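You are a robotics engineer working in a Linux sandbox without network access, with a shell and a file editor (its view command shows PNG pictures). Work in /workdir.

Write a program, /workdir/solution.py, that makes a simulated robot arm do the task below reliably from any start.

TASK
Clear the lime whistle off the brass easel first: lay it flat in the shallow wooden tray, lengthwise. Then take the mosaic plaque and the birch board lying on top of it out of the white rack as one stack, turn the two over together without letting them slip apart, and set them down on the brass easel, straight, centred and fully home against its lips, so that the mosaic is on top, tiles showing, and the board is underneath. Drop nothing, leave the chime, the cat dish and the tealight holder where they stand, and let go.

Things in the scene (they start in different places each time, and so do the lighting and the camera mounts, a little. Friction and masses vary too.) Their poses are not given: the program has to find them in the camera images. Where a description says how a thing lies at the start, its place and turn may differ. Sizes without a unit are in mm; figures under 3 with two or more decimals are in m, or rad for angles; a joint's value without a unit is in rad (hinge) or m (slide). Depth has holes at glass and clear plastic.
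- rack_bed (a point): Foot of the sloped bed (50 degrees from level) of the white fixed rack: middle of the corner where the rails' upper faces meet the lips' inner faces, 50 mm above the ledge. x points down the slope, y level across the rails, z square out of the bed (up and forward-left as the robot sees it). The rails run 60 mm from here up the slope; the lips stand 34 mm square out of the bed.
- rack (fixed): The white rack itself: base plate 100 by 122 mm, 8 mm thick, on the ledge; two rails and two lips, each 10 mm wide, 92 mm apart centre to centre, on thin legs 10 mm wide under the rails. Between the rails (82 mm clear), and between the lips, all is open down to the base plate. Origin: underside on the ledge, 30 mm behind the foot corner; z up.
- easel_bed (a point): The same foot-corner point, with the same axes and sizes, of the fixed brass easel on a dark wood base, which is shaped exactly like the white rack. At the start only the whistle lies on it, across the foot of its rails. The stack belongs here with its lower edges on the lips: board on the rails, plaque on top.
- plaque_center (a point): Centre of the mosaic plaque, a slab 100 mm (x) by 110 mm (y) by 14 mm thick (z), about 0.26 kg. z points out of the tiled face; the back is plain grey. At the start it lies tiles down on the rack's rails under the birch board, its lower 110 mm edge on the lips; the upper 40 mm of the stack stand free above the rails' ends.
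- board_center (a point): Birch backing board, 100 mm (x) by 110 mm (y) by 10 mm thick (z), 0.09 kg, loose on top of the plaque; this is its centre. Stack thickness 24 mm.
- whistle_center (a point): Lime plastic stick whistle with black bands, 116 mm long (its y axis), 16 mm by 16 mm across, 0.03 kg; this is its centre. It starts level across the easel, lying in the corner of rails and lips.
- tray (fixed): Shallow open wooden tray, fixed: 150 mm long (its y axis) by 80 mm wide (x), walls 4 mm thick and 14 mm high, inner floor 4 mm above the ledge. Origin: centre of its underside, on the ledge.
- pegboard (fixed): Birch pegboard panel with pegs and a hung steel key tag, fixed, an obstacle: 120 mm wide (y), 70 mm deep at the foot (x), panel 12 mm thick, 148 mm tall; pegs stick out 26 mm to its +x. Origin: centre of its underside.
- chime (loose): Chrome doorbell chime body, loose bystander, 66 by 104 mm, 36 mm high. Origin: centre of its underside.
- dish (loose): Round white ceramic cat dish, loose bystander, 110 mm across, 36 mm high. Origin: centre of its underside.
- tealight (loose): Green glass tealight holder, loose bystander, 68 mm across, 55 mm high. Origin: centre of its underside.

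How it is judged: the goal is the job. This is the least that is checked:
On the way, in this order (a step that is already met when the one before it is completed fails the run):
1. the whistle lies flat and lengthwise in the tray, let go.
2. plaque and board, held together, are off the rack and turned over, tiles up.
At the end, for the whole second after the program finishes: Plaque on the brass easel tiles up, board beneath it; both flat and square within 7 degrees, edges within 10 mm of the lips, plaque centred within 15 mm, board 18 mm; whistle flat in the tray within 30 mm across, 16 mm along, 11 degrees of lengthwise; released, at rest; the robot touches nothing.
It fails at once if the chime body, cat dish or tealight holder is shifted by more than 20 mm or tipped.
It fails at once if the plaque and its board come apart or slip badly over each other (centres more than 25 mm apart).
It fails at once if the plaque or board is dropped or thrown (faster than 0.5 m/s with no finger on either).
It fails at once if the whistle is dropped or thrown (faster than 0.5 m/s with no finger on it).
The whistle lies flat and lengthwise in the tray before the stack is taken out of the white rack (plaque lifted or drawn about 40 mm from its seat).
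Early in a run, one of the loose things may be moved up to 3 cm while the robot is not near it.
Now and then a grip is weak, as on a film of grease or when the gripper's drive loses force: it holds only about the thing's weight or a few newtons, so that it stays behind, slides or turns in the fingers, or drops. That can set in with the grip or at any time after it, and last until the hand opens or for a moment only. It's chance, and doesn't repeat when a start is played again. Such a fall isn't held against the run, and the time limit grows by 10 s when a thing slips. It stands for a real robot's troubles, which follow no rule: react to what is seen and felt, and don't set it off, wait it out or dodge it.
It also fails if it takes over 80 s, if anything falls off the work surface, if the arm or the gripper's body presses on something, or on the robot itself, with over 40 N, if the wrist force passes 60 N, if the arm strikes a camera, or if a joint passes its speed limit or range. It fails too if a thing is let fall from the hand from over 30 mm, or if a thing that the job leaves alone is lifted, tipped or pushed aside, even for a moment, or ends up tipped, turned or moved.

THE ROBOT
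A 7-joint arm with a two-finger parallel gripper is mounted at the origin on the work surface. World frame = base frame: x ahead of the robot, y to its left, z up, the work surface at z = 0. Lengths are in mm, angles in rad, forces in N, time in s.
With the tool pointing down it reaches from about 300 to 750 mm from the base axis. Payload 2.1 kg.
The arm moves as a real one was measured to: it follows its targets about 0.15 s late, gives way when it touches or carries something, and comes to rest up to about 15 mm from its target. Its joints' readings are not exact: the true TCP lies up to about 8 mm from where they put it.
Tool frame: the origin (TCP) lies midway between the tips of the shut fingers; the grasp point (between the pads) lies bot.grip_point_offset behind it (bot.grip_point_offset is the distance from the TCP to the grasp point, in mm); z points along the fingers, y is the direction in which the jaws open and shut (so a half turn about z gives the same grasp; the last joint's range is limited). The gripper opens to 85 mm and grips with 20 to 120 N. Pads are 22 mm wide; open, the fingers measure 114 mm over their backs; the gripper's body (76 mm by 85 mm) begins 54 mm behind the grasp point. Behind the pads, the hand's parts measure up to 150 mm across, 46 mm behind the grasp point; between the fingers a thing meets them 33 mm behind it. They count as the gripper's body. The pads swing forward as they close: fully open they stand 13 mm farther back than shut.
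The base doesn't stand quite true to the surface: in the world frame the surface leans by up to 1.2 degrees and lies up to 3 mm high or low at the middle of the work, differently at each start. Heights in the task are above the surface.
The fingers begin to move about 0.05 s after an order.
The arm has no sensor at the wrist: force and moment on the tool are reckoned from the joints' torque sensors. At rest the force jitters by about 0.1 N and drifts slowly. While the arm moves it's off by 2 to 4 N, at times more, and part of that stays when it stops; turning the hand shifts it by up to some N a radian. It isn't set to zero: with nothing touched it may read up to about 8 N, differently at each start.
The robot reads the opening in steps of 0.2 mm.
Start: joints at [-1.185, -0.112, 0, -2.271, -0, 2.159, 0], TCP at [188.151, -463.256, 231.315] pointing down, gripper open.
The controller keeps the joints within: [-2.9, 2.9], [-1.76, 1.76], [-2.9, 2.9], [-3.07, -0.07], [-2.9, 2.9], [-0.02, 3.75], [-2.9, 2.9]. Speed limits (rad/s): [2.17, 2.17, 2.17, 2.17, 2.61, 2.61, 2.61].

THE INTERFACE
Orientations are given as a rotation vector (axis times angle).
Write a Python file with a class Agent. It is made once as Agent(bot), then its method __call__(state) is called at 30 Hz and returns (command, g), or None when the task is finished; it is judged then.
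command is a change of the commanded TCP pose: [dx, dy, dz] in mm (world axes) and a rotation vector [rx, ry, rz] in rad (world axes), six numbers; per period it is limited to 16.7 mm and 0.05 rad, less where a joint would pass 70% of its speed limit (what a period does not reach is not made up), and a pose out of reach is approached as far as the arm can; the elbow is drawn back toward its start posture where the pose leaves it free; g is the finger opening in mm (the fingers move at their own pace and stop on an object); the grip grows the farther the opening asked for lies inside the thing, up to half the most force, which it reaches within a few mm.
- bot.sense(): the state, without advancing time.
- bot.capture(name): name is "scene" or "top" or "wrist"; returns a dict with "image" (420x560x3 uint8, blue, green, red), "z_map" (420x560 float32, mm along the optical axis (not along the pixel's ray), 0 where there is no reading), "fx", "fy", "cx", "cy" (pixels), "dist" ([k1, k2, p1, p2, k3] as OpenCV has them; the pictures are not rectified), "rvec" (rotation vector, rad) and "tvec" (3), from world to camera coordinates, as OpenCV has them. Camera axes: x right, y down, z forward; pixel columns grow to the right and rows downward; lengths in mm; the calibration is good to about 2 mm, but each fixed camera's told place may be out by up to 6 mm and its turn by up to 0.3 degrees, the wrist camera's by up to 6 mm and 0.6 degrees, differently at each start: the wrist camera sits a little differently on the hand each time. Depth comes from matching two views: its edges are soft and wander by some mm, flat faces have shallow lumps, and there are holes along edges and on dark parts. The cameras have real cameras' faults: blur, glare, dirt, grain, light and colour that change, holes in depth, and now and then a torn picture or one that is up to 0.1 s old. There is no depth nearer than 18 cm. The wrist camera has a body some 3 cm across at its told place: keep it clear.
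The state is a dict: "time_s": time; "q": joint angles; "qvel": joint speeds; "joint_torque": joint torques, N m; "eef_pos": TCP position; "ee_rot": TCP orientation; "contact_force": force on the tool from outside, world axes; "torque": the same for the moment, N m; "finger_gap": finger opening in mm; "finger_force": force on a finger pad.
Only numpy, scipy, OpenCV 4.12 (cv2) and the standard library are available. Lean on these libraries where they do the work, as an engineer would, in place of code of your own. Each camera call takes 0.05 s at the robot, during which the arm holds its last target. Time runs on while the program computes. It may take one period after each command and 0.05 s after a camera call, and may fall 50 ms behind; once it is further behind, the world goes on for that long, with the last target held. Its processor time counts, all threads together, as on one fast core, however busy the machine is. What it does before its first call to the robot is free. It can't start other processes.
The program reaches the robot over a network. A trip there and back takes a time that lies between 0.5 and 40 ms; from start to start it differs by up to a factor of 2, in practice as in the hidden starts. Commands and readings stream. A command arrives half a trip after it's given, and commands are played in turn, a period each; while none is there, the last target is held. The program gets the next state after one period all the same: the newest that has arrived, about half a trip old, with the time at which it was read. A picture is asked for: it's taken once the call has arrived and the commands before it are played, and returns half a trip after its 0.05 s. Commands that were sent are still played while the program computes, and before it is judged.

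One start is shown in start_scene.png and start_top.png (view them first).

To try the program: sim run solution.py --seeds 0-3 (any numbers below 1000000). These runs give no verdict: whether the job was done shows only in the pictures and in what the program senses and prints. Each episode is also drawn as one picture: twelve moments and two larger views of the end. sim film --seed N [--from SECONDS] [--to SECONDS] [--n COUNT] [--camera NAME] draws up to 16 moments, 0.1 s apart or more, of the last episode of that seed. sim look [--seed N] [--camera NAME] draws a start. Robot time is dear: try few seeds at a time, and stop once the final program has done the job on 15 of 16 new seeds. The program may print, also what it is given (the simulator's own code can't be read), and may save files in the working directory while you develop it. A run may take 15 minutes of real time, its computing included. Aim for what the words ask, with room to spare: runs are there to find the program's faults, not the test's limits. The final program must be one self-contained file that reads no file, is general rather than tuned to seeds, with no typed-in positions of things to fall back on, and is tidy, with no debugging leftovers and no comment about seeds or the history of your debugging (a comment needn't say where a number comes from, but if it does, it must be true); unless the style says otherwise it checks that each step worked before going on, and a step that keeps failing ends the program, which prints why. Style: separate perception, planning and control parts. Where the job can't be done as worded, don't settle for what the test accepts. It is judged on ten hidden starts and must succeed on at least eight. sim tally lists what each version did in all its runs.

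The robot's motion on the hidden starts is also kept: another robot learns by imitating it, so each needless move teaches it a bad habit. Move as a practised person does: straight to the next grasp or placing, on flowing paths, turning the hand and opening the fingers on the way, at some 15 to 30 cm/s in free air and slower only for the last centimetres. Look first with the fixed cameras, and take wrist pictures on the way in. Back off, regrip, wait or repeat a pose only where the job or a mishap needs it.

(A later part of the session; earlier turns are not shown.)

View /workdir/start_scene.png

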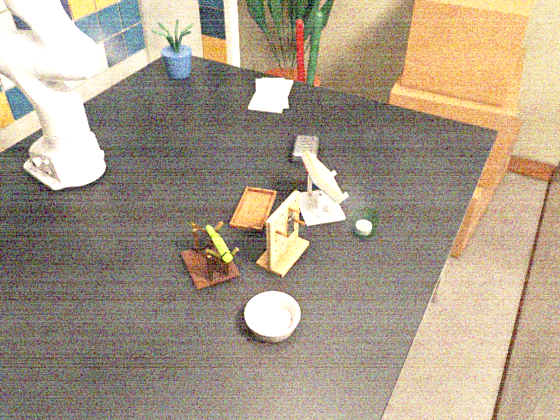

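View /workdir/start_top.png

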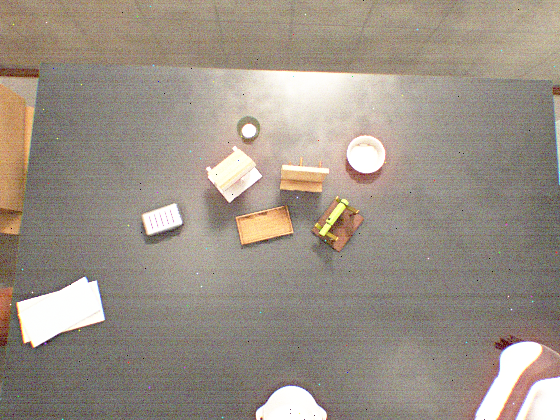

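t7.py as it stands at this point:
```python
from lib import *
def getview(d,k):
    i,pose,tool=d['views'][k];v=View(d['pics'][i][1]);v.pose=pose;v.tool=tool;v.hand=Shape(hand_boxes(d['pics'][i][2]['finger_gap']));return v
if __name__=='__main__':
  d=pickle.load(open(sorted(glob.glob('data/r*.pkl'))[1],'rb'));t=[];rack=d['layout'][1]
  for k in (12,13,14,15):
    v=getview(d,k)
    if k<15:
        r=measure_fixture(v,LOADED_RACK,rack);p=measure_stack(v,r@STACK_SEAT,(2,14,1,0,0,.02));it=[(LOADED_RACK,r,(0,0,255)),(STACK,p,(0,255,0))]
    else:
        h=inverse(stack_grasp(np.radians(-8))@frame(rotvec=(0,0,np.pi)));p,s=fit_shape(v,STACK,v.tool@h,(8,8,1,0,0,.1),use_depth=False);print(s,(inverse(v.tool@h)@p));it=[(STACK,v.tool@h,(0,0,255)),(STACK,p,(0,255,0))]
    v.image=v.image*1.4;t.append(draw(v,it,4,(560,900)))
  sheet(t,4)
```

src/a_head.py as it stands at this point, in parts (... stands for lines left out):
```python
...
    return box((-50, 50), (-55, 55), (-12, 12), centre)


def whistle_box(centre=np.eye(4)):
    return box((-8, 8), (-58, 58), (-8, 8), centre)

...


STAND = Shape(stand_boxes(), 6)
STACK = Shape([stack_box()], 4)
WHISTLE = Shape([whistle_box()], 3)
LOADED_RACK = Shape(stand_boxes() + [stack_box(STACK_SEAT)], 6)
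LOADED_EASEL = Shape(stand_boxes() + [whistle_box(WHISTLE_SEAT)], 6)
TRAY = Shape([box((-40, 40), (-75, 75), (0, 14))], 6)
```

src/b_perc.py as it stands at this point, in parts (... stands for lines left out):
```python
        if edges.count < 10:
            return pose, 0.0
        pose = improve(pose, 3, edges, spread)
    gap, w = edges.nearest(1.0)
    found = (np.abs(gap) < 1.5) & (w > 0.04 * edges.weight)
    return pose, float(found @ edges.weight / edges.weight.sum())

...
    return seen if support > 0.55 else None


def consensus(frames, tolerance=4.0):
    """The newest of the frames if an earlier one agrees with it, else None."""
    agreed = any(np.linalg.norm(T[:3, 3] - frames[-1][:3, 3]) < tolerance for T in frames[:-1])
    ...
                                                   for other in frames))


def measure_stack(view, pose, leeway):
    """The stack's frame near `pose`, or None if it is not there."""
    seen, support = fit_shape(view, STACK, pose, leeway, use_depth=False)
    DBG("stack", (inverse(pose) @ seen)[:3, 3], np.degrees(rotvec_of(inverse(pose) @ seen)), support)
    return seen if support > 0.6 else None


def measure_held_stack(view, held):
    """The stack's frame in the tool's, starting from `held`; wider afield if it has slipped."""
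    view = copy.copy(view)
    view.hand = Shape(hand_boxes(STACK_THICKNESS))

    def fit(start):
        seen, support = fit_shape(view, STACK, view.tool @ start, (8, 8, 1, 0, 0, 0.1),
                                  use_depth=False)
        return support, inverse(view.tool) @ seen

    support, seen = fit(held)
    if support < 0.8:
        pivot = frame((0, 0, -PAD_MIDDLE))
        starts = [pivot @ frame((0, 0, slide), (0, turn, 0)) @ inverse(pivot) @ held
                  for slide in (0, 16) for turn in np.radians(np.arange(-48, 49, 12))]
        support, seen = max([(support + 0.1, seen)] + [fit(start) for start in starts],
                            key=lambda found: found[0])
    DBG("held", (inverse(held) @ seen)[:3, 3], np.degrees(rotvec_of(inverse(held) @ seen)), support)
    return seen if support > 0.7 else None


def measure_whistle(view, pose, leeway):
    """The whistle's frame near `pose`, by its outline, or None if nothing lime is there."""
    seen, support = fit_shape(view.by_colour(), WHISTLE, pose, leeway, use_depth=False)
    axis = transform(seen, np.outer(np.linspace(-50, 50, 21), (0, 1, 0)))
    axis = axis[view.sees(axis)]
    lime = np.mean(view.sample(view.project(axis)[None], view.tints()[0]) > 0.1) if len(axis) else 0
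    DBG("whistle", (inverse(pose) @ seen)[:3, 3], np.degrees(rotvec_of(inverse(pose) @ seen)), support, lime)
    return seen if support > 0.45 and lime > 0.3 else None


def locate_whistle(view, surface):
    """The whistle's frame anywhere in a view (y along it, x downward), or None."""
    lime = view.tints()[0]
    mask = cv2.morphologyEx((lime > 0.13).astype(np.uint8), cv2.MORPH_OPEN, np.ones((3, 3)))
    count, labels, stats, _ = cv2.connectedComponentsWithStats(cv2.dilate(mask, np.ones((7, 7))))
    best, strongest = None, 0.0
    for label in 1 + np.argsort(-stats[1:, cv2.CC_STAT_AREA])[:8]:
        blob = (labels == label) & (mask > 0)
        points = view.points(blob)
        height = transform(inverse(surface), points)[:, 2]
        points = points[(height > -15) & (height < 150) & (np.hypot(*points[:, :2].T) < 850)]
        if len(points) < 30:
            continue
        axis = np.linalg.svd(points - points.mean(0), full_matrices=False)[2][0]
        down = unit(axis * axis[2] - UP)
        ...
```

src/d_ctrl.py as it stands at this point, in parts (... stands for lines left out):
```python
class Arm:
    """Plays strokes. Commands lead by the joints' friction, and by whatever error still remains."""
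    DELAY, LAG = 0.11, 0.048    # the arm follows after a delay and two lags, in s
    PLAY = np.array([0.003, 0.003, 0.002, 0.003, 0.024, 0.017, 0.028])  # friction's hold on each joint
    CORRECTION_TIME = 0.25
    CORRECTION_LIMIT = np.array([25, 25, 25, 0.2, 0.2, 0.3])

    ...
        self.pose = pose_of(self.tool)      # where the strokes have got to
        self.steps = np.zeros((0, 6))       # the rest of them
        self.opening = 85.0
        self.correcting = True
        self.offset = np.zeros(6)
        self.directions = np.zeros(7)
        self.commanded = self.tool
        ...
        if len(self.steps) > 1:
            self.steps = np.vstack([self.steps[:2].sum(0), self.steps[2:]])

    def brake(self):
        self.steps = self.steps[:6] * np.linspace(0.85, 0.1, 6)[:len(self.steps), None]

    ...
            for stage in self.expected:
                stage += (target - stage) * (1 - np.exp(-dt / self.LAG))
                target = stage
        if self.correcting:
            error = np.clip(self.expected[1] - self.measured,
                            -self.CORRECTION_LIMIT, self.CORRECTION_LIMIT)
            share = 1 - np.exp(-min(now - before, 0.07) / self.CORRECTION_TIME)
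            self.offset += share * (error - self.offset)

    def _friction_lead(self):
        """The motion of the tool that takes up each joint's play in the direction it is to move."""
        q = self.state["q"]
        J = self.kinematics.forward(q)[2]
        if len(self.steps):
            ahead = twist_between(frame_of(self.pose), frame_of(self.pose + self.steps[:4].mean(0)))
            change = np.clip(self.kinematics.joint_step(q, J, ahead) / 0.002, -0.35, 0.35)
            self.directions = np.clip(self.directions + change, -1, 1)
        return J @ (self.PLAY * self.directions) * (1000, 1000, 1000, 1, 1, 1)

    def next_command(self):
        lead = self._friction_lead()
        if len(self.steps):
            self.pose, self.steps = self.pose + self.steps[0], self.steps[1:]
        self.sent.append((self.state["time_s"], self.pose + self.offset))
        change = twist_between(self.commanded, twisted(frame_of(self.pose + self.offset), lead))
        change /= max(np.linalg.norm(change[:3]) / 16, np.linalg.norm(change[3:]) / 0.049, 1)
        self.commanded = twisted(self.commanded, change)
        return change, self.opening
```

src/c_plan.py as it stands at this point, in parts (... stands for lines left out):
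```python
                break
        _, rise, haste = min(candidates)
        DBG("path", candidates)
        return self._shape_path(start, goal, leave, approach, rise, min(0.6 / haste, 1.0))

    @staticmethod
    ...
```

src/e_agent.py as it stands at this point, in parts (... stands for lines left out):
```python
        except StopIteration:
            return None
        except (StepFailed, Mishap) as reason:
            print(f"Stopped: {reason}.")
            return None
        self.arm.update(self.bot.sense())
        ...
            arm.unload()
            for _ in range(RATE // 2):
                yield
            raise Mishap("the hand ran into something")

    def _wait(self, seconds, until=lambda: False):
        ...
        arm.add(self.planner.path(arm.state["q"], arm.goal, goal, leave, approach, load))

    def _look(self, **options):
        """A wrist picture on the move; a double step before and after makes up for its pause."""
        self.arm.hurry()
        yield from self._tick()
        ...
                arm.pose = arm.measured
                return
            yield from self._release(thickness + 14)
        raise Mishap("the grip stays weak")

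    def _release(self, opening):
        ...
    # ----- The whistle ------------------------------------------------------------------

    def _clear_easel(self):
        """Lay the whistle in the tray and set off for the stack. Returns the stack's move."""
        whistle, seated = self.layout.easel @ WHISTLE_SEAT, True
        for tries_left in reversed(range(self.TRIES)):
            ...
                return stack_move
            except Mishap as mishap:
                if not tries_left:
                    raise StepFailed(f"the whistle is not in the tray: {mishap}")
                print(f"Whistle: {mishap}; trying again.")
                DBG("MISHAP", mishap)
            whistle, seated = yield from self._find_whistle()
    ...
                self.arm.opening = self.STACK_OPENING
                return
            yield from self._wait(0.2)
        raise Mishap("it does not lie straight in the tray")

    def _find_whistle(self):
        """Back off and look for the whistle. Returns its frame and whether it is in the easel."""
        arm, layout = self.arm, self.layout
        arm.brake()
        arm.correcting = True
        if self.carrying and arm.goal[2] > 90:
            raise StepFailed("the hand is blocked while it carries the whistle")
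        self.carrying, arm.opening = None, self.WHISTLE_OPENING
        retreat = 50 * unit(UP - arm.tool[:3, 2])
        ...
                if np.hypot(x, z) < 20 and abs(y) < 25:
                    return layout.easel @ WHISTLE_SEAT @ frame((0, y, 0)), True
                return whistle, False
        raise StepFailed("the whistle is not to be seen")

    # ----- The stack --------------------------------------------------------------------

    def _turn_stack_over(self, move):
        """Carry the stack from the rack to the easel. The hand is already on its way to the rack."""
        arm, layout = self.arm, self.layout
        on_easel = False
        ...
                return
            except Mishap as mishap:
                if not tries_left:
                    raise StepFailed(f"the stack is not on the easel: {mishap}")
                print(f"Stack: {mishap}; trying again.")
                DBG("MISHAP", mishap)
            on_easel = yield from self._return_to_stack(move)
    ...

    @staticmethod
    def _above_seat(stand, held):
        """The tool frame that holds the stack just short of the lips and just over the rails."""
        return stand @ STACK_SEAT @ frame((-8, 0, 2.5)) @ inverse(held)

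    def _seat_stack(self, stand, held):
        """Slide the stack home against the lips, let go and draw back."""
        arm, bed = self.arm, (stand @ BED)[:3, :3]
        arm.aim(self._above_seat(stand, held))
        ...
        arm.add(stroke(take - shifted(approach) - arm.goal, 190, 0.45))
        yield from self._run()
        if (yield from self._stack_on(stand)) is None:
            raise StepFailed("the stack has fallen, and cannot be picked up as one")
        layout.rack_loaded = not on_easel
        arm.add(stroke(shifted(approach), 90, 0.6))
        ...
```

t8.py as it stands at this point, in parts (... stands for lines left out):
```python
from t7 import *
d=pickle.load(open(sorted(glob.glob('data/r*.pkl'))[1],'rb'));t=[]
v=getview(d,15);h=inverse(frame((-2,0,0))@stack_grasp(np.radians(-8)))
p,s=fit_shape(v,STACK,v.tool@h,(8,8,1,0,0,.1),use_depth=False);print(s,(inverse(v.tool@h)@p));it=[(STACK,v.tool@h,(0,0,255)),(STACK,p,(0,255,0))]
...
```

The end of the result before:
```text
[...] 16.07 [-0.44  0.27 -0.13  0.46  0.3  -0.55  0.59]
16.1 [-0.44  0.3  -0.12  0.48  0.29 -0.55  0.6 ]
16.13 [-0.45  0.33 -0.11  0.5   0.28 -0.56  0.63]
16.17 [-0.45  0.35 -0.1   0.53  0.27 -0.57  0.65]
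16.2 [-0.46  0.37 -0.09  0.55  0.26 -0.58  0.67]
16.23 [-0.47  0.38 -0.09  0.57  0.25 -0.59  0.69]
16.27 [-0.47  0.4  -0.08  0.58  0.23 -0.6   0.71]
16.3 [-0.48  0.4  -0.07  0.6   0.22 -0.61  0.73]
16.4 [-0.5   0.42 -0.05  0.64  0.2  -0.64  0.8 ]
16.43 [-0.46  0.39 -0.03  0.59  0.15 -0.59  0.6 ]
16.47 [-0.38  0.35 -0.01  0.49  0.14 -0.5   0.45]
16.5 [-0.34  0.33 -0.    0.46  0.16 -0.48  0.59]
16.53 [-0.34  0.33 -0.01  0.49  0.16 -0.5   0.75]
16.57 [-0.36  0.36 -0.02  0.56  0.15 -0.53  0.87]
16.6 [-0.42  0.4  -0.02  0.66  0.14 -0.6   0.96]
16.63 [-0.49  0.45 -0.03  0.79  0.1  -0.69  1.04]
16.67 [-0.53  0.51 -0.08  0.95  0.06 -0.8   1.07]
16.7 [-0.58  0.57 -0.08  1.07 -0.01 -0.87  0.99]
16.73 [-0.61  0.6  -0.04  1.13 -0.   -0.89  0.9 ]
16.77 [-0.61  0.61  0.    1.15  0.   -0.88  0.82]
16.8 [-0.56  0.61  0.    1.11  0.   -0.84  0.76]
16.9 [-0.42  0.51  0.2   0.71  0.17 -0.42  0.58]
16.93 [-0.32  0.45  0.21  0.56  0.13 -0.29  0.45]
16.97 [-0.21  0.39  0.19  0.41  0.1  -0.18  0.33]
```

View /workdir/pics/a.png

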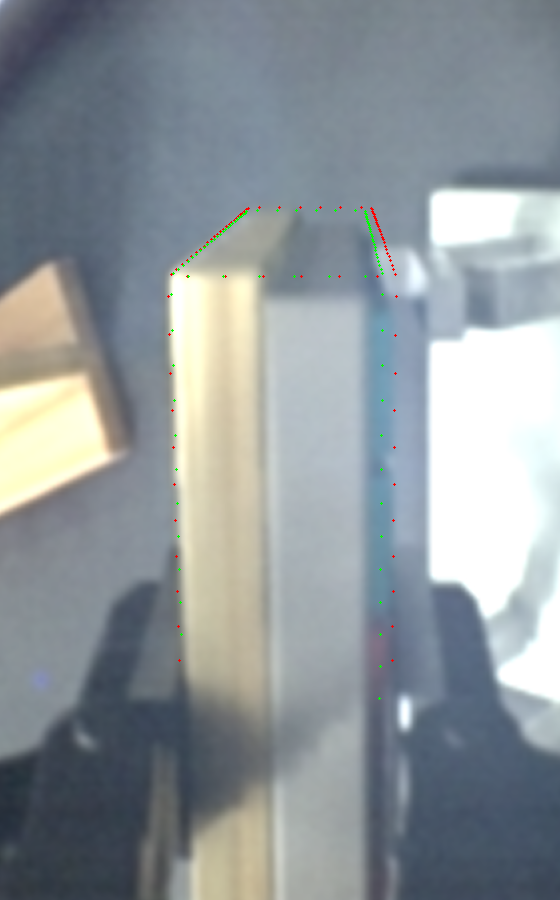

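```bash
cd /workdir; python3 - <<'E'
def sub(f,*pairs):
    s=open(f).read()
    for a,b in pairs:
        if isinstance(a,tuple):
            i=s.index(a[0]);j=s.index(a[1],i) if a[1] else len(s);s=s[:i]+b+s[j:]
        else:
            assert a in s,a;s=s.replace(a,b)
    open(f,'w').write(s)
open('ed.py','w').write(open(0).read() if 0 else '''def sub(f,*pairs):
    s=open(f).read()
    for a,b in pairs:
        if isinstance(a,tuple):
            i=s.index(a[0]);j=s.index(a[1],i) if a[1] else len(s);s=s[:i]+b+s[j:]
        else:
            assert a in s,a;s=s.replace(a,b)
    open(f,'w').write(s)
''')
sub('src/a_head.py',
('def whistle_box','''def layered_stack():
    """The stack as it lies in the rack, with an edge between tiles, plaque and board."""
    shape = Shape([box((-50, 50), (-55, 55), z) for z in ((-12, -9), (-9, 2), (2, 12))], 4)
    on_seam = np.abs(shape.edges[:, 0, 2, None] - (-9, 2)).min(1) < 0.01
    lower_twin = on_seam & (shape.edges[:, 2:, 2].sum(1) > 0)
    for side in (2, 3):     # a seam shows only from the side
        flat = on_seam & (np.abs(shape.edges[:, side, 2]) > 0.5)
        shape.edges[flat, side] = shape.edges[flat, 5 - side]
    shape.edges = shape.edges[~lower_twin]
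    return shape


def whistle_box'''),
('STACK = Shape([stack_box()], 4)','STACK = layered_stack()'))
sub('src/b_perc.py',
('''    gap, w = edges.nearest(1.0)
''','''    if (np.abs((inverse(start) @ pose)[:3, 3]) > 2 * leeway[:3] + 2).any():
        return start, 0.0
    gap, w = edges.nearest(1.0)
'''),
('tolerance=4.0','tolerance=6.5'),
(('def measure_stack','def locate_whistle'),'''def measure_stack(view, pose, leeway):
    """The stack's frame near `pose`, or None if it is not there."""
    seen, support = fit_shape(view, STACK, pose, leeway)
    DBG("stack", (inverse(pose) @ seen)[:3, 3], np.degrees(rotvec_of(inverse(pose) @ seen)), support)
    return seen if support > 0.6 else None


def find_slip(view, held):
    """The stack's new frame in the tool's, if the picture clearly shows that it has left `held`."""
    view = copy.copy(view)
    view.hand = Shape(hand_boxes(STACK_THICKNESS))
    pivot = frame((0, 0, -PAD_MIDDLE))

    def fit(slide, turn):
        start = view.tool @ pivot @ frame((0, 0, slide), (0, turn, 0)) @ inverse(pivot) @ held
        seen, support = fit_shape(view, STACK, start, (5, 5, 1, 0, 0, 0.08), use_depth=False)
        seen = inverse(view.tool) @ seen
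        possible = (STACK.distance(transform(inverse(seen), PALM))[0].min() > -3
                    and STACK.distance(transform(inverse(seen), [(0, 0, -5)]))[0][0] < 0)
        return support * possible, seen

    unmoved, seen = fit(0, 0)
    DBG("held", (inverse(held) @ seen)[:3, 3], np.degrees(rotvec_of(inverse(held) @ seen)), unmoved)
    if unmoved > 0.75:
        return None
    support, seen = max((fit(slide, turn) for slide in (0, 12, 24)
                         for turn in np.radians(np.arange(-36, 37, 9))), key=lambda found: found[0])
    DBG("slip", (inverse(held) @ seen)[:3, 3], np.degrees(rotvec_of(inverse(held) @ seen)), support)
    return seen if support > max(unmoved + 0.15, 0.7) else None


def measure_whistle(view, pose, leeway):
    """The whistle's frame near `pose`, by its sides and its lime ends, or None if it is not there."""
    seen, support = fit_shape(view.by_colour(), WHISTLE, pose, leeway, use_depth=False)
    along = np.arange(-90.0, 91.0)
    strip = transform(seen, [[(-6, y, z) for y in along] for z in (-5, 0, 5)])
    lime = view.sample(view.project(strip), view.tints()[0]).max(0)
    lime = along[lime > max(0.06, 0.4 * np.percentile(lime, 75))]
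    DBG("whistle", (inverse(pose) @ seen)[:3, 3], np.degrees(rotvec_of(inverse(pose) @ seen)), support, len(lime), lime[[0, -1]] if len(lime) else 0)
    if support < 0.4 or len(lime) < 40:
        return None
    if lime[-1] - lime[0] > 108:
        middle = (lime[0] + lime[-1]) / 2
    elif transform(inverse(seen), view.eye)[1] > 0:     # the far end is hidden
        middle = lime[-1] - 58
    else:
        middle = lime[0] + 58
    return seen @ frame((0, middle, 0))


'''))
sub('src/a_head.py',("TRAY = Shape","PALM = np.array([(x, 0, -PAD_MIDDLE - 33) for x in (-18, 0, 18)])     # what a held thing stops at\nTRAY = Shape"))
sub('src/d_ctrl.py',
("[0.003, 0.003, 0.002, 0.003, 0.024, 0.017, 0.028]","[0.004, 0.003, 0.002, 0.005, 0.028, 0.02, 0.033]"),
("CORRECTION_TIME = 0.25","CORRECTION_TIME = 0.3"),
("        self.correcting = True\n","        self.corrected = np.eye(3)          # projects onto the directions in which errors are corrected\n"),
("    def brake(self):",'''    def give_way(self, *directions):
        """Leave errors along these perpendicular directions alone, as where the hand touches."""
        self.corrected = np.eye(3) - sum(np.outer(d, d) for d in directions)

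    def brake(self):'''),
(("        if self.correcting:",None),'''        error = np.clip(self.expected[1] - self.measured, -self.CORRECTION_LIMIT, self.CORRECTION_LIMIT)
        change = (error - self.offset) * (1 - np.exp(-min(now - before, 0.07) / self.CORRECTION_TIME))
        self.offset += np.r_[self.corrected @ change[:3], change[3:]]

    def next_command(self):
        q, kinematics = self.state["q"], self.kinematics
        J = kinematics.forward(q)[2]
        if len(self.steps):
            ahead = twist_between(frame_of(self.pose), frame_of(self.pose + self.steps[:4].mean(0)))
            turning = np.clip(kinematics.joint_step(q, J, ahead) / 0.002, -0.35, 0.35)
            self.directions = np.clip(self.directions + turning, -1, 1)
            self.pose, self.steps = self.pose + self.steps[0], self.steps[1:]
        lead = J @ (self.PLAY * self.directions) * (1000, 1000, 1000, 1, 1, 1)
        change = twist_between(self.commanded, twisted(frame_of(self.pose + self.offset), lead))
        # Stay inside the robot's own limits, because what they cut off is lost.
        haste = np.abs(kinematics.joint_step(q, J, change)) * RATE / kinematics.SPEED
        change /= max(np.linalg.norm(change[:3]) / 16, np.linalg.norm(change[3:]) / 0.049,
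                      haste.max() / 0.62, 1)
        self.commanded = twisted(self.commanded, change)
        self.sent.append((self.state["time_s"], pose_of(twisted(self.commanded, -lead), self.pose[5])))
        return change, self.opening
'''))
sub('src/c_plan.py',("min(0.6 / haste, 1.0)","min(0.55 / haste, 1.0)"))
E
cat > src/e_agent.py <<'E'


# ======================================================================================
# The job
# ======================================================================================

class Agent:
    """Runs the job. Its steps are generators that yield once per control period."""
    TRIES = 4
    FIRM_GRIP = 30.0
    BLOCKED = 30.0                  # a force on the tool that no step needs
    LOOKS = (1.6, 1.15, 0.85, 0.7)  # wrist pictures, in s before the end of a path; two are spares
    SHUT, WHISTLE_OPENING, TRAY_OPENING, STACK_OPENING = 4.0, 42.0, 32.0, 56.0

    def __init__(self, bot):
        self.bot = bot
        self.camera = WristCamera(bot)
        self.arm = self.layout = self.planner = None
        self.carrying = None        # thickness of the thing in the hand
        self.job = self._job()

    def __call__(self, state):
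        if self.arm is None:
            self.arm = Arm(state, Kinematics(state["q"]))
        self.arm.update(state)
        try:
            next(self.job)
        except StopIteration:
            return None
        except (StepFailed, Mishap) as reason:
            print(f"Stopped: {reason}.")
            return None
        self.arm.update(self.bot.sense())
        return self.arm.next_command()

    def _job(self):
        self.camera.look(calibrate=True)
        self._survey()
        move = yield from self._clear_easel()
        yield from self._turn_stack_over(move)

    def _survey(self):
        for tries_left in reversed(range(self.TRIES)):
            try:
                self.layout = Layout([self.bot.capture("top") for _ in range(3)],
                                     [self.bot.capture("scene")])
                break
            except Mishap:
                if not tries_left:
                    raise
        self.planner = Planner(self.layout, self.arm.kinematics)

    # ----- Motion shared by the steps ---------------------------------------------------

    def _tick(self):
        yield
        arm = self.arm
        if self.carrying and arm.gap < self.carrying - 5:
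            self.carrying = None
            raise Mishap("it slipped out of the fingers")
        if np.linalg.norm(arm.force) > self.BLOCKED:
            arm.unload()
            for _ in range(RATE // 2):
                yield
            raise Mishap("the hand ran into something")

    def _wait(self, seconds, until=lambda: False):
        for _ in range(round(seconds * RATE)):
            if until():
                return
            yield from self._tick()

    def _run(self, time_left=0.0):
        while self.arm.time_left > time_left:
            yield from self._tick()

    def _go(self, goal, leave, approach, load=NO_LOAD):
        arm = self.arm
        arm.give_way()
        arm.add(self.planner.path(arm.state["q"], arm.goal, goal, leave, approach, load))

    def _shift(self, offset, speed, ramp=0.45):
        self.arm.give_way()
        self.arm.add(stroke(shifted(offset), speed, ramp))
        yield from self._run()

    def _look(self, **options):
        """A wrist picture on the move; a double step before and after makes up for its pause."""
        self.arm.hurry()
        yield from self._tick()
        view = self.camera.look(**options)
        self.arm.hurry()
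        return view

    def _home_in(self, measure, steer, **options):
        """Steer by what `measure` finds in wrist pictures, until two agree. Returns the last aim."""
        found, best = [], None
        for time_left in self.LOOKS:
            yield from self._run(time_left)
            seen = measure((yield from self._look(**options)))
            if seen is not None:
                found.append(seen)
                agreed = consensus(found)
                best = medoid(found) if agreed is None else agreed
                steer(best)
                if agreed is not None:
                    break
        return best

    def _pick_up(self, thickness, set_off, has_slipped=None):
        """Grip a thing and set off with it. If the grip does not hold, go back and grip anew."""
        arm = self.arm
        yield from self._run()
        yield from self._wait(0.4, lambda: arm.is_near(4.5, 0.035))
        DBG("close", arm.goal - arm.measured)
        grasp = arm.goal
        for _ in range(self.TRIES):
            arm.give_way(arm.tool[:3, 1])
            arm.opening = self.SHUT
            yield from self._wait(0.8, lambda: arm.grip > self.FIRM_GRIP)
            yield from self._wait(0.07)
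            DBG("closed", arm.gap, arm.grip, arm.goal - arm.measured)
            if not thickness - 4 < arm.gap < thickness + 6:
                raise Mishap("the fingers did not close on it")
            if arm.grip > self.FIRM_GRIP:
                self.carrying = thickness
                set_off()
                yield from self._wait(0.7, lambda: arm.grip < self.FIRM_GRIP)
                if arm.grip > self.FIRM_GRIP and not (has_slipped and (yield from has_slipped())):
                    return
                arm.steps = stroke(grasp - arm.pose, 150, 0.25)
                yield from self._run()
                yield from self._wait(0.5, lambda: arm.is_near(4.5, 0.035))
            print("The grip is weak; gripping anew.")
            yield from self._release(thickness + 16)
        raise Mishap("the grip stays weak")

    def _release(self, opening):
        arm = self.arm
        self.carrying, arm.opening = None, opening
        yield from self._wait(0.6, lambda: arm.gap > opening - 6)

    def _touch(self, direction, force, surfaces):
        """End the path by moving on slowly until `force` resists. Returns whether it did."""
        arm = self.arm
        yield from self._run(0.35)
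        arm.add(stroke(shifted(32 * direction), 26, 0.3))
        yield from self._wait(0.25)
        arm.give_way(*surfaces)
        free = arm.force

        def touching():
            return (free - arm.force) @ direction > force

        yield from self._wait(arm.time_left + 0.2, touching)
        touched = touching()
        DBG("touch", touched, arm.force - free, arm.pose - arm.measured)
        arm.unload()
        return touched

    # ----- The whistle ------------------------------------------------------------------

    def _clear_easel(self):
        """Lay the whistle in the tray and set off for the stack. Returns the stack's move."""
        whistle, seated = self.layout.easel @ WHISTLE_SEAT, True
        for tries_left in reversed(range(self.TRIES)):
            move, stack_move = self.planner.choose(self.arm.state["q"], whistle, seated)
            DBG("plan", move.cost, move.take, move.put, stack_move.cost, stack_move.take, stack_move.put)
            try:
                if self._is_in_tray(whistle):
                    self._reach_for_stack(stack_move, leave=np.zeros(3))
                else:
                    yield from self._take_whistle(whistle, seated, move)
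                    yield from self._lay_whistle(move)
                    self._reach_for_stack(stack_move, leave=75 * UP)
                    yield from self._check_whistle()
                return stack_move
            except Mishap as mishap:
                if not tries_left:
                    raise StepFailed(f"the whistle is not in the tray: {mishap}")
                print(f"Whistle: {mishap}; trying again.")
                DBG("MISHAP", mishap)
            whistle, seated = yield from self._find_whistle()

    def _take_whistle(self, whistle, seated, move):
        arm, layout = self.arm, self.layout
        in_easel = inverse(layout.easel) @ whistle

        def on_easel(view):
            easel = measure_fixture(view, LOADED_EASEL, layout.easel)
            if easel is None:
                return None
            layout.easel = easel
            return measure_whistle(view, easel @ in_easel, np.zeros(6))

        def elsewhere(view):
            seen = locate_whistle(view, layout.surface)
            if seen is not None and seen[:3, 1] @ whistle[:3, 1] < 0:
                seen = seen @ TURNED_OVER
            return seen

        def set_off():
            self._go(pose_of(layout.tray @ over_tray, move.put[5]),
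                     60 * unit(UP - 0.7 * arm.tool[:3, 2]), -65 * UP,
                     load_balls(inverse(move.hold), (0, 50), 11))

        over_tray = self._over_tray(move)
        self._go(move.take, np.zeros(3), 85 * frame_of(move.take)[:3, 2])
        arm.opening = self.WHISTLE_OPENING
        yield from self._home_in(on_easel if seated else elsewhere,
                                 lambda seen: arm.aim(seen @ move.hold), calibrate=True)
        yield from self._pick_up(WHISTLE_THICKNESS, set_off)

    def _over_tray(self, move):
        """The tool's frame in the tray's, with the whistle just over the floor."""
        return frame(9 * UP) @ inverse(self.layout.tray) @ frame_of(move.put)

    def _lay_whistle(self, move):
        arm, layout = self.arm, self.layout
        over_tray = self._over_tray(move)

        def steer(tray):
            layout.tray = tray
            arm.aim(tray @ over_tray)

        yield from self._home_in(lambda view: measure_fixture(view, TRAY, layout.tray), steer,
                                 held_boxes=[whistle_box(inverse(move.hold))])
        if not (yield from self._touch(-UP, 2.5, [UP])):
            raise StepFailed("the hand does not feel the tray's floor")
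        yield from self._release(self.TRAY_OPENING)

    def _is_in_tray(self, whistle):
        T = inverse(self.layout.tray) @ whistle
        DBG("in tray", T[:3, 3], T[:3, 1])
        return (abs(T[0, 3]) < 24 and abs(T[1, 3]) < 13 and T[2, 3] < 22
                and abs(T[1, 1]) > np.cos(np.radians(8)))

    def _check_whistle(self):
        yield from self._wait(0.75)
        self.arm.opening = self.STACK_OPENING
        for _ in range(3):
            view = yield from self._look()
            seen = measure_fixture(view, TRAY, self.layout.tray)
            tray = self.layout.tray if seen is None else seen
            whistle = measure_whistle(view, tray @ IN_TRAY, (0, 0, 16, 0.12, 0, 0))
            if whistle is not None and self._is_in_tray(self.layout.tray @ inverse(tray) @ whistle):
                return
            yield from self._wait(0.1)
        raise Mishap("it does not lie straight in the tray")

    def _find_whistle(self):
        """Back off and look for the whistle. Returns its frame and whether it is in the easel."""
        arm, layout = self.arm, self.layout
        arm.brake()
        if self.carrying and arm.goal[2] > 90:
            raise StepFailed("the hand is blocked while it carries the whistle")
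        self.carrying, arm.opening = None, self.WHISTLE_OPENING
        for offset in (50 * unit(UP - arm.tool[:3, 2]), (-80, 0, 70),
                       (0, -np.copysign(180, arm.goal[1]), 0)):
            yield from self._shift(offset, 220)
            yield from self._wait(0.3)
            for look in (self.camera.look, lambda: survey_view(self.bot.capture("top")),
                         lambda: survey_view(self.bot.capture("scene"))):
                whistle = locate_whistle(look(), layout.surface)
                if whistle is None:
                    continue
                x, y, z = transform(inverse(layout.easel @ WHISTLE_SEAT), whistle[:3, 3])
                if np.hypot(x, z) < 20 and abs(y) < 25:
                    return layout.easel @ WHISTLE_SEAT @ frame((0, y, 0)), True
                return whistle, False
        raise StepFailed("the whistle is not to be seen")

    # ----- The stack --------------------------------------------------------------------
    # The stack's frame has z out of the board, so on the easel it is the seat's turned over.

    def _reach_for_stack(self, move, leave):
        self._go(move.take, leave, 85 * (self.layout.rack @ BED)[:3, 0])

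    def _turn_stack_over(self, move):
        """Carry the stack from the rack to the easel. The hand is already on its way to the rack."""
        on_easel = False
        for tries_left in reversed(range(self.TRIES)):
            try:
                if on_easel:
                    held = yield from self._lift_stack_on_easel(move)
                else:
                    held = yield from self._take_stack(move)
                    held = yield from self._bring_stack_in(held)
                yield from self._seat_stack(held)
                yield from self._check_stack()
                return
            except Mishap as mishap:
                if not tries_left:
                    raise StepFailed(f"the stack is not on the easel: {mishap}")
                print(f"Stack: {mishap}; trying again.")
                DBG("MISHAP", mishap)
            on_easel = yield from self._return_to_stack(move)

    def _measure_stack_on(self, view, on_easel, leeway):
        """Measure the easel or the rack anew, and the stack on it. Returns the stack's frame or None."""
        layout = self.layout
        stand = measure_fixture(view, LOADED_RACK, layout.easel if on_easel else layout.rack)
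        if stand is None:
            return None
        if on_easel:
            layout.easel = stand
        else:
            layout.rack = stand
        return measure_stack(view, self._seat(on_easel), leeway)

    def _seat(self, on_easel):
        """The stack's frame when it is fully home on the easel or in the rack."""
        if on_easel:
            return self.layout.easel @ STACK_SEAT @ TURNED_OVER
        return self.layout.rack @ STACK_SEAT

    def _approach_stack(self, move, on_easel):
        """Home in on the stack. Returns the frame that it will have in the tool's."""
        self.arm.opening = self.STACK_OPENING
        stack = yield from self._home_in(
            lambda view: self._measure_stack_on(view, on_easel, (1.5, 12, 0.5, 0, 0, 0.005)),
            lambda seen: self.arm.aim(seen @ move.hold), calibrate=True)
        if stack is None:
            raise Mishap("the wrist camera does not find it")
        return stack

    def _held(self, stack, hold):
        """The stack's frame in the tool's, where the hand really came to grip it."""
        x, y, _ = transform(inverse(stack), self.arm.tool[:3, 3])
        return inverse(frame((x - hold[0, 3], y - hold[1, 3], 0)) @ hold)

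    def _take_stack(self, move):
        """Grip the stack and draw it out of the rack. Returns its frame in the tool's."""
        layout, held = self.layout, None
        stack = yield from self._approach_stack(move, on_easel=False)

        def set_off():
            nonlocal held
            held = self._held(stack, move.hold)
            layout.rack_loaded = False
            self._go(pose_of(self._over_easel(held), move.put[5]),
                     (layout.rack @ BED)[:3, :3] @ (-70, 0, 16), -70 * UP,
                     load_balls(held, (42, 47), 14))

        def has_slipped():
            for _ in range(2):
                if find_slip((yield from self._look()), held) is None:
                    return False
            return True

        yield from self._pick_up(STACK_THICKNESS, set_off, has_slipped)
        return held

    def _over_easel(self, held):
        """The tool frame that holds the stack just short of the lips and just over the rails."""
        return self._seat(on_easel=True) @ frame((-10, 0, -3)) @ inverse(held)

    def _bring_stack_in(self, held):
        """Home in on the easel, allowing for any slip in the fingers. Returns `held` anew."""
        arm, layout = self.arm, self.layout
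        slips = []

        def measure(view):
            slips.append(find_slip(view, held))
            return measure_fixture(view, STAND, layout.easel)

        def steer(easel):
            layout.easel = easel
            arm.aim(self._over_easel(held))

        yield from self._home_in(measure, steer, held_boxes=[stack_box(held)])
        if slips[-1] is None:
            return held
        print("The stack has slipped in the fingers; measuring it anew.")
        goal = arm.goal
        arm.steps = stroke(goal + shifted(70 * UP) - arm.pose, 150, 0.4)
        yield from self._run()
        for _ in range(self.TRIES):     # with a weak grip it may go on turning as the hand turns
            slips = []
            for _ in range(3):
                slips.append(find_slip((yield from self._look()), held))
            slips = [slip for slip in slips if slip is not None]
            if len(slips) < 2:
                break
            held = medoid(slips)
            arm.aim(frame(70 * UP) @ self._over_easel(held))
            yield from self._run()
        arm.add(stroke(shifted(-70 * UP), 90, 0.6))
        return held

    def _lift_stack_on_easel(self, move):
        """Grip the stack where it lies amiss on the easel and ease it off the lips."""
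        arm, held = self.arm, None
        stack = yield from self._approach_stack(move, on_easel=True)

        def set_off():
            nonlocal held
            held = self._held(stack, move.hold)
            arm.give_way()
            arm.add(stroke(shifted((self.layout.easel @ BED)[:3, :3] @ (-20, 0, 8)), 80, 0.35))

        yield from self._pick_up(STACK_THICKNESS, set_off)
        arm.add(stroke(pose_of(self._over_easel(held), arm.goal[5]) - arm.goal, 50, 0.6))
        return held

    def _seat_stack(self, held):
        """Slide the stack home against the lips, let go and draw back."""
        arm, bed = self.arm, (self.layout.easel @ BED)[:3, :3]
        yield from self._touch(unit(bed @ (1, 0, -0.3)), 6, [bed[:, 0], bed[:, 2]])
        DBG("seat", (inverse(self._seat(True)) @ arm.tool @ held)[:3, 3])
        if abs((inverse(self._seat(on_easel=True)) @ arm.tool @ held)[2, 3]) > 20:
            raise StepFailed("the stack does not come down onto the easel's rails")
        yield from self._release(self.STACK_OPENING)
        yield from self._shift(bed @ (-100, 0, 8), 190, 0.5)

    def _stack_offset(self, on_easel):
        """The stack's frame in that of its seat, or None if it is not seen there."""
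        for _ in range(3):
            stack = self._measure_stack_on((yield from self._look()), on_easel, (8, 16, 2, 0, 0, 0.06))
            if stack is not None:
                return inverse(self._seat(on_easel)) @ stack
        return None

    def _check_stack(self):
        for _ in range(2):
            T = yield from self._stack_offset(on_easel=True)
            if (T is not None and T[0, 3] > -7 and abs(T[1, 3]) < 10
                    and np.linalg.norm(rotvec_of(T)) < 0.09):
                return
        raise Mishap("it does not lie centred and home on the easel")

    def _return_to_stack(self, move):
        """Draw back, find the stack and reach for it again. Returns whether it is on the easel."""
        arm, layout = self.arm, self.layout
        arm.brake()
        distances = [np.linalg.norm(self._seat(on)[:3, 3] - arm.tool[:3, 3]) for on in (False, True)]
        on_easel = distances[1] < distances[0]
        if arm.grip > 1 and min(distances) > 45:
            raise StepFailed("the stack has come apart or is caught, so the hand stays shut")
        yield from self._release(self.STACK_OPENING)
        approach = 100 * self._seat(on_easel)[:3, 0]
        take = pose_of(self._seat(on_easel) @ move.hold, arm.goal[5])
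        arm.give_way()
        arm.add(stroke(take - shifted(approach) - arm.goal, 190, 0.45))
        yield from self._run()
        if (yield from self._stack_offset(on_easel)) is None:
            raise StepFailed("the stack has fallen, and cannot be picked up as one")
        layout.rack_loaded = not on_easel
        arm.add(stroke(shifted(approach), 90, 0.6))
        return on_easel
E
cat > t8.py <<'E'
from t7 import *
d=pickle.load(open(sorted(glob.glob('data/r*.pkl'))[1],'rb'));t=[]
v=getview(d,15);h=inverse(frame((-2,0,0))@stack_grasp(np.radians(-8)))
t0=time.process_time();find_slip(v,h);print(time.process_time()-t0)
for dx in (-8,-15):
    t0=time.process_time();find_slip(v,h@frame((dx,0,0)));print(time.process_time()-t0)
tray=measure_fixture(getview(d,10),TRAY,d['layout'][2]);w=measure_whistle(getview(d,10),tray@IN_TRAY,(0,0,16,.12,0,0));print(inverse(tray)@w)
t.append(draw(getview(d,10),[(TRAY,tray,(0,0,255)),(WHISTLE,w,(255,0,0))],4,(700,1000)))
d=pickle.load(open(sorted(glob.glob('data/r*.pkl'))[0],'rb'))
for k in (6,7):
    tray=measure_fixture(getview(d,k),TRAY,d['layout'][2]);w=measure_whistle(getview(d,k),tray@IN_TRAY,(0,0,16,.12,0,0));print(inverse(tray)@w)
    t.append(draw(getview(d,k),[(TRAY,tray,(0,0,255)),(WHISTLE,w,(255,0,0))],4,(700,1000)))
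h=inverse(stack_grasp(np.radians(16))@frame(rotvec=(0,0,np.pi)))
for k in range(9,15):find_slip(getview(d,k),h)
sheet(t,3)
E
OMP_NUM_THREADS=1 python3 t8.py
```

View /workdir/pics/a.png

```text
held [6.51 0.89 0.79] [-0.   -0.    0.32] 0.69
slip [-4.19  8.98  0.19] [-0.   -0.   10.93] 0.768
0.28259387599999997
held [9.82 4.38 0.35] [-0.   -0.    3.04] 0.718
slip [1.76 9.99 0.15] [-0.   -0.   12.53] 0.804
0.265661543
held [ 0. -0. -0.] [ 0. -0. -0.] 0.0
slip [15.26  4.24  0.2 ] [-0.   -0.    4.76] 0.914
0.26661765400000004
fixture [531.61  84.14   4.58] 28.797 moved [ 0.68 -3.33 -1.19] 0.954
whistle [ 0.   -0.    7.62] [ 0.2  0.  -0. ] 0.746 113 [-52.  63.]
[[-0.    0.    1.    7.63]
 [-0.    1.   -0.    5.5 ]
 [-1.   -0.   -0.   12.  ]
 [ 0.    0.    0.    1.  ]]
fixture [424.94 118.77   7.27] 12.168 moved [-1.47 -1.2   1.44] 0.897
whistle [-0.    0.    8.71] [ 0.85  0.   -0.  ] 0.729 45 [-59.  86.]
[[-0.    0.01  1.    8.91]
 [-0.    1.   -0.01 13.5 ]
 [-1.   -0.   -0.   12.  ]
 [ 0.    0.    0.    1.  ]]
fixture [428.35 116.03   8.3 ] 11.605 moved [ 1.94 -3.95  2.47] 1.0
whistle [0.   0.   8.23] [ 1.01 -0.   -0.  ] 0.704 116 [-57.  58.]
[[ 0.    0.02  1.    8.24]
 [-0.    1.   -0.02  0.5 ]
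 [-1.   -0.    0.   12.  ]
 [ 0.    0.    0.    1.  ]]
held [-2.66  2.    0.15] [0.   0.   0.13] 0.926
held [-2.4   1.61  0.13] [ 0.    0.   -0.46] 0.959
held [-2.4   2.12  0.2 ] [0.   0.   0.25] 0.797
held [-2.75  2.75 -0.17] [ 0.   -0.    1.17] 0.968
held [-1.35  1.76 -0.24] [-0.   -0.    0.28] 0.977
held [-1.22  2.76 -0.22] [ 0.   -0.    1.21] 0.977
```

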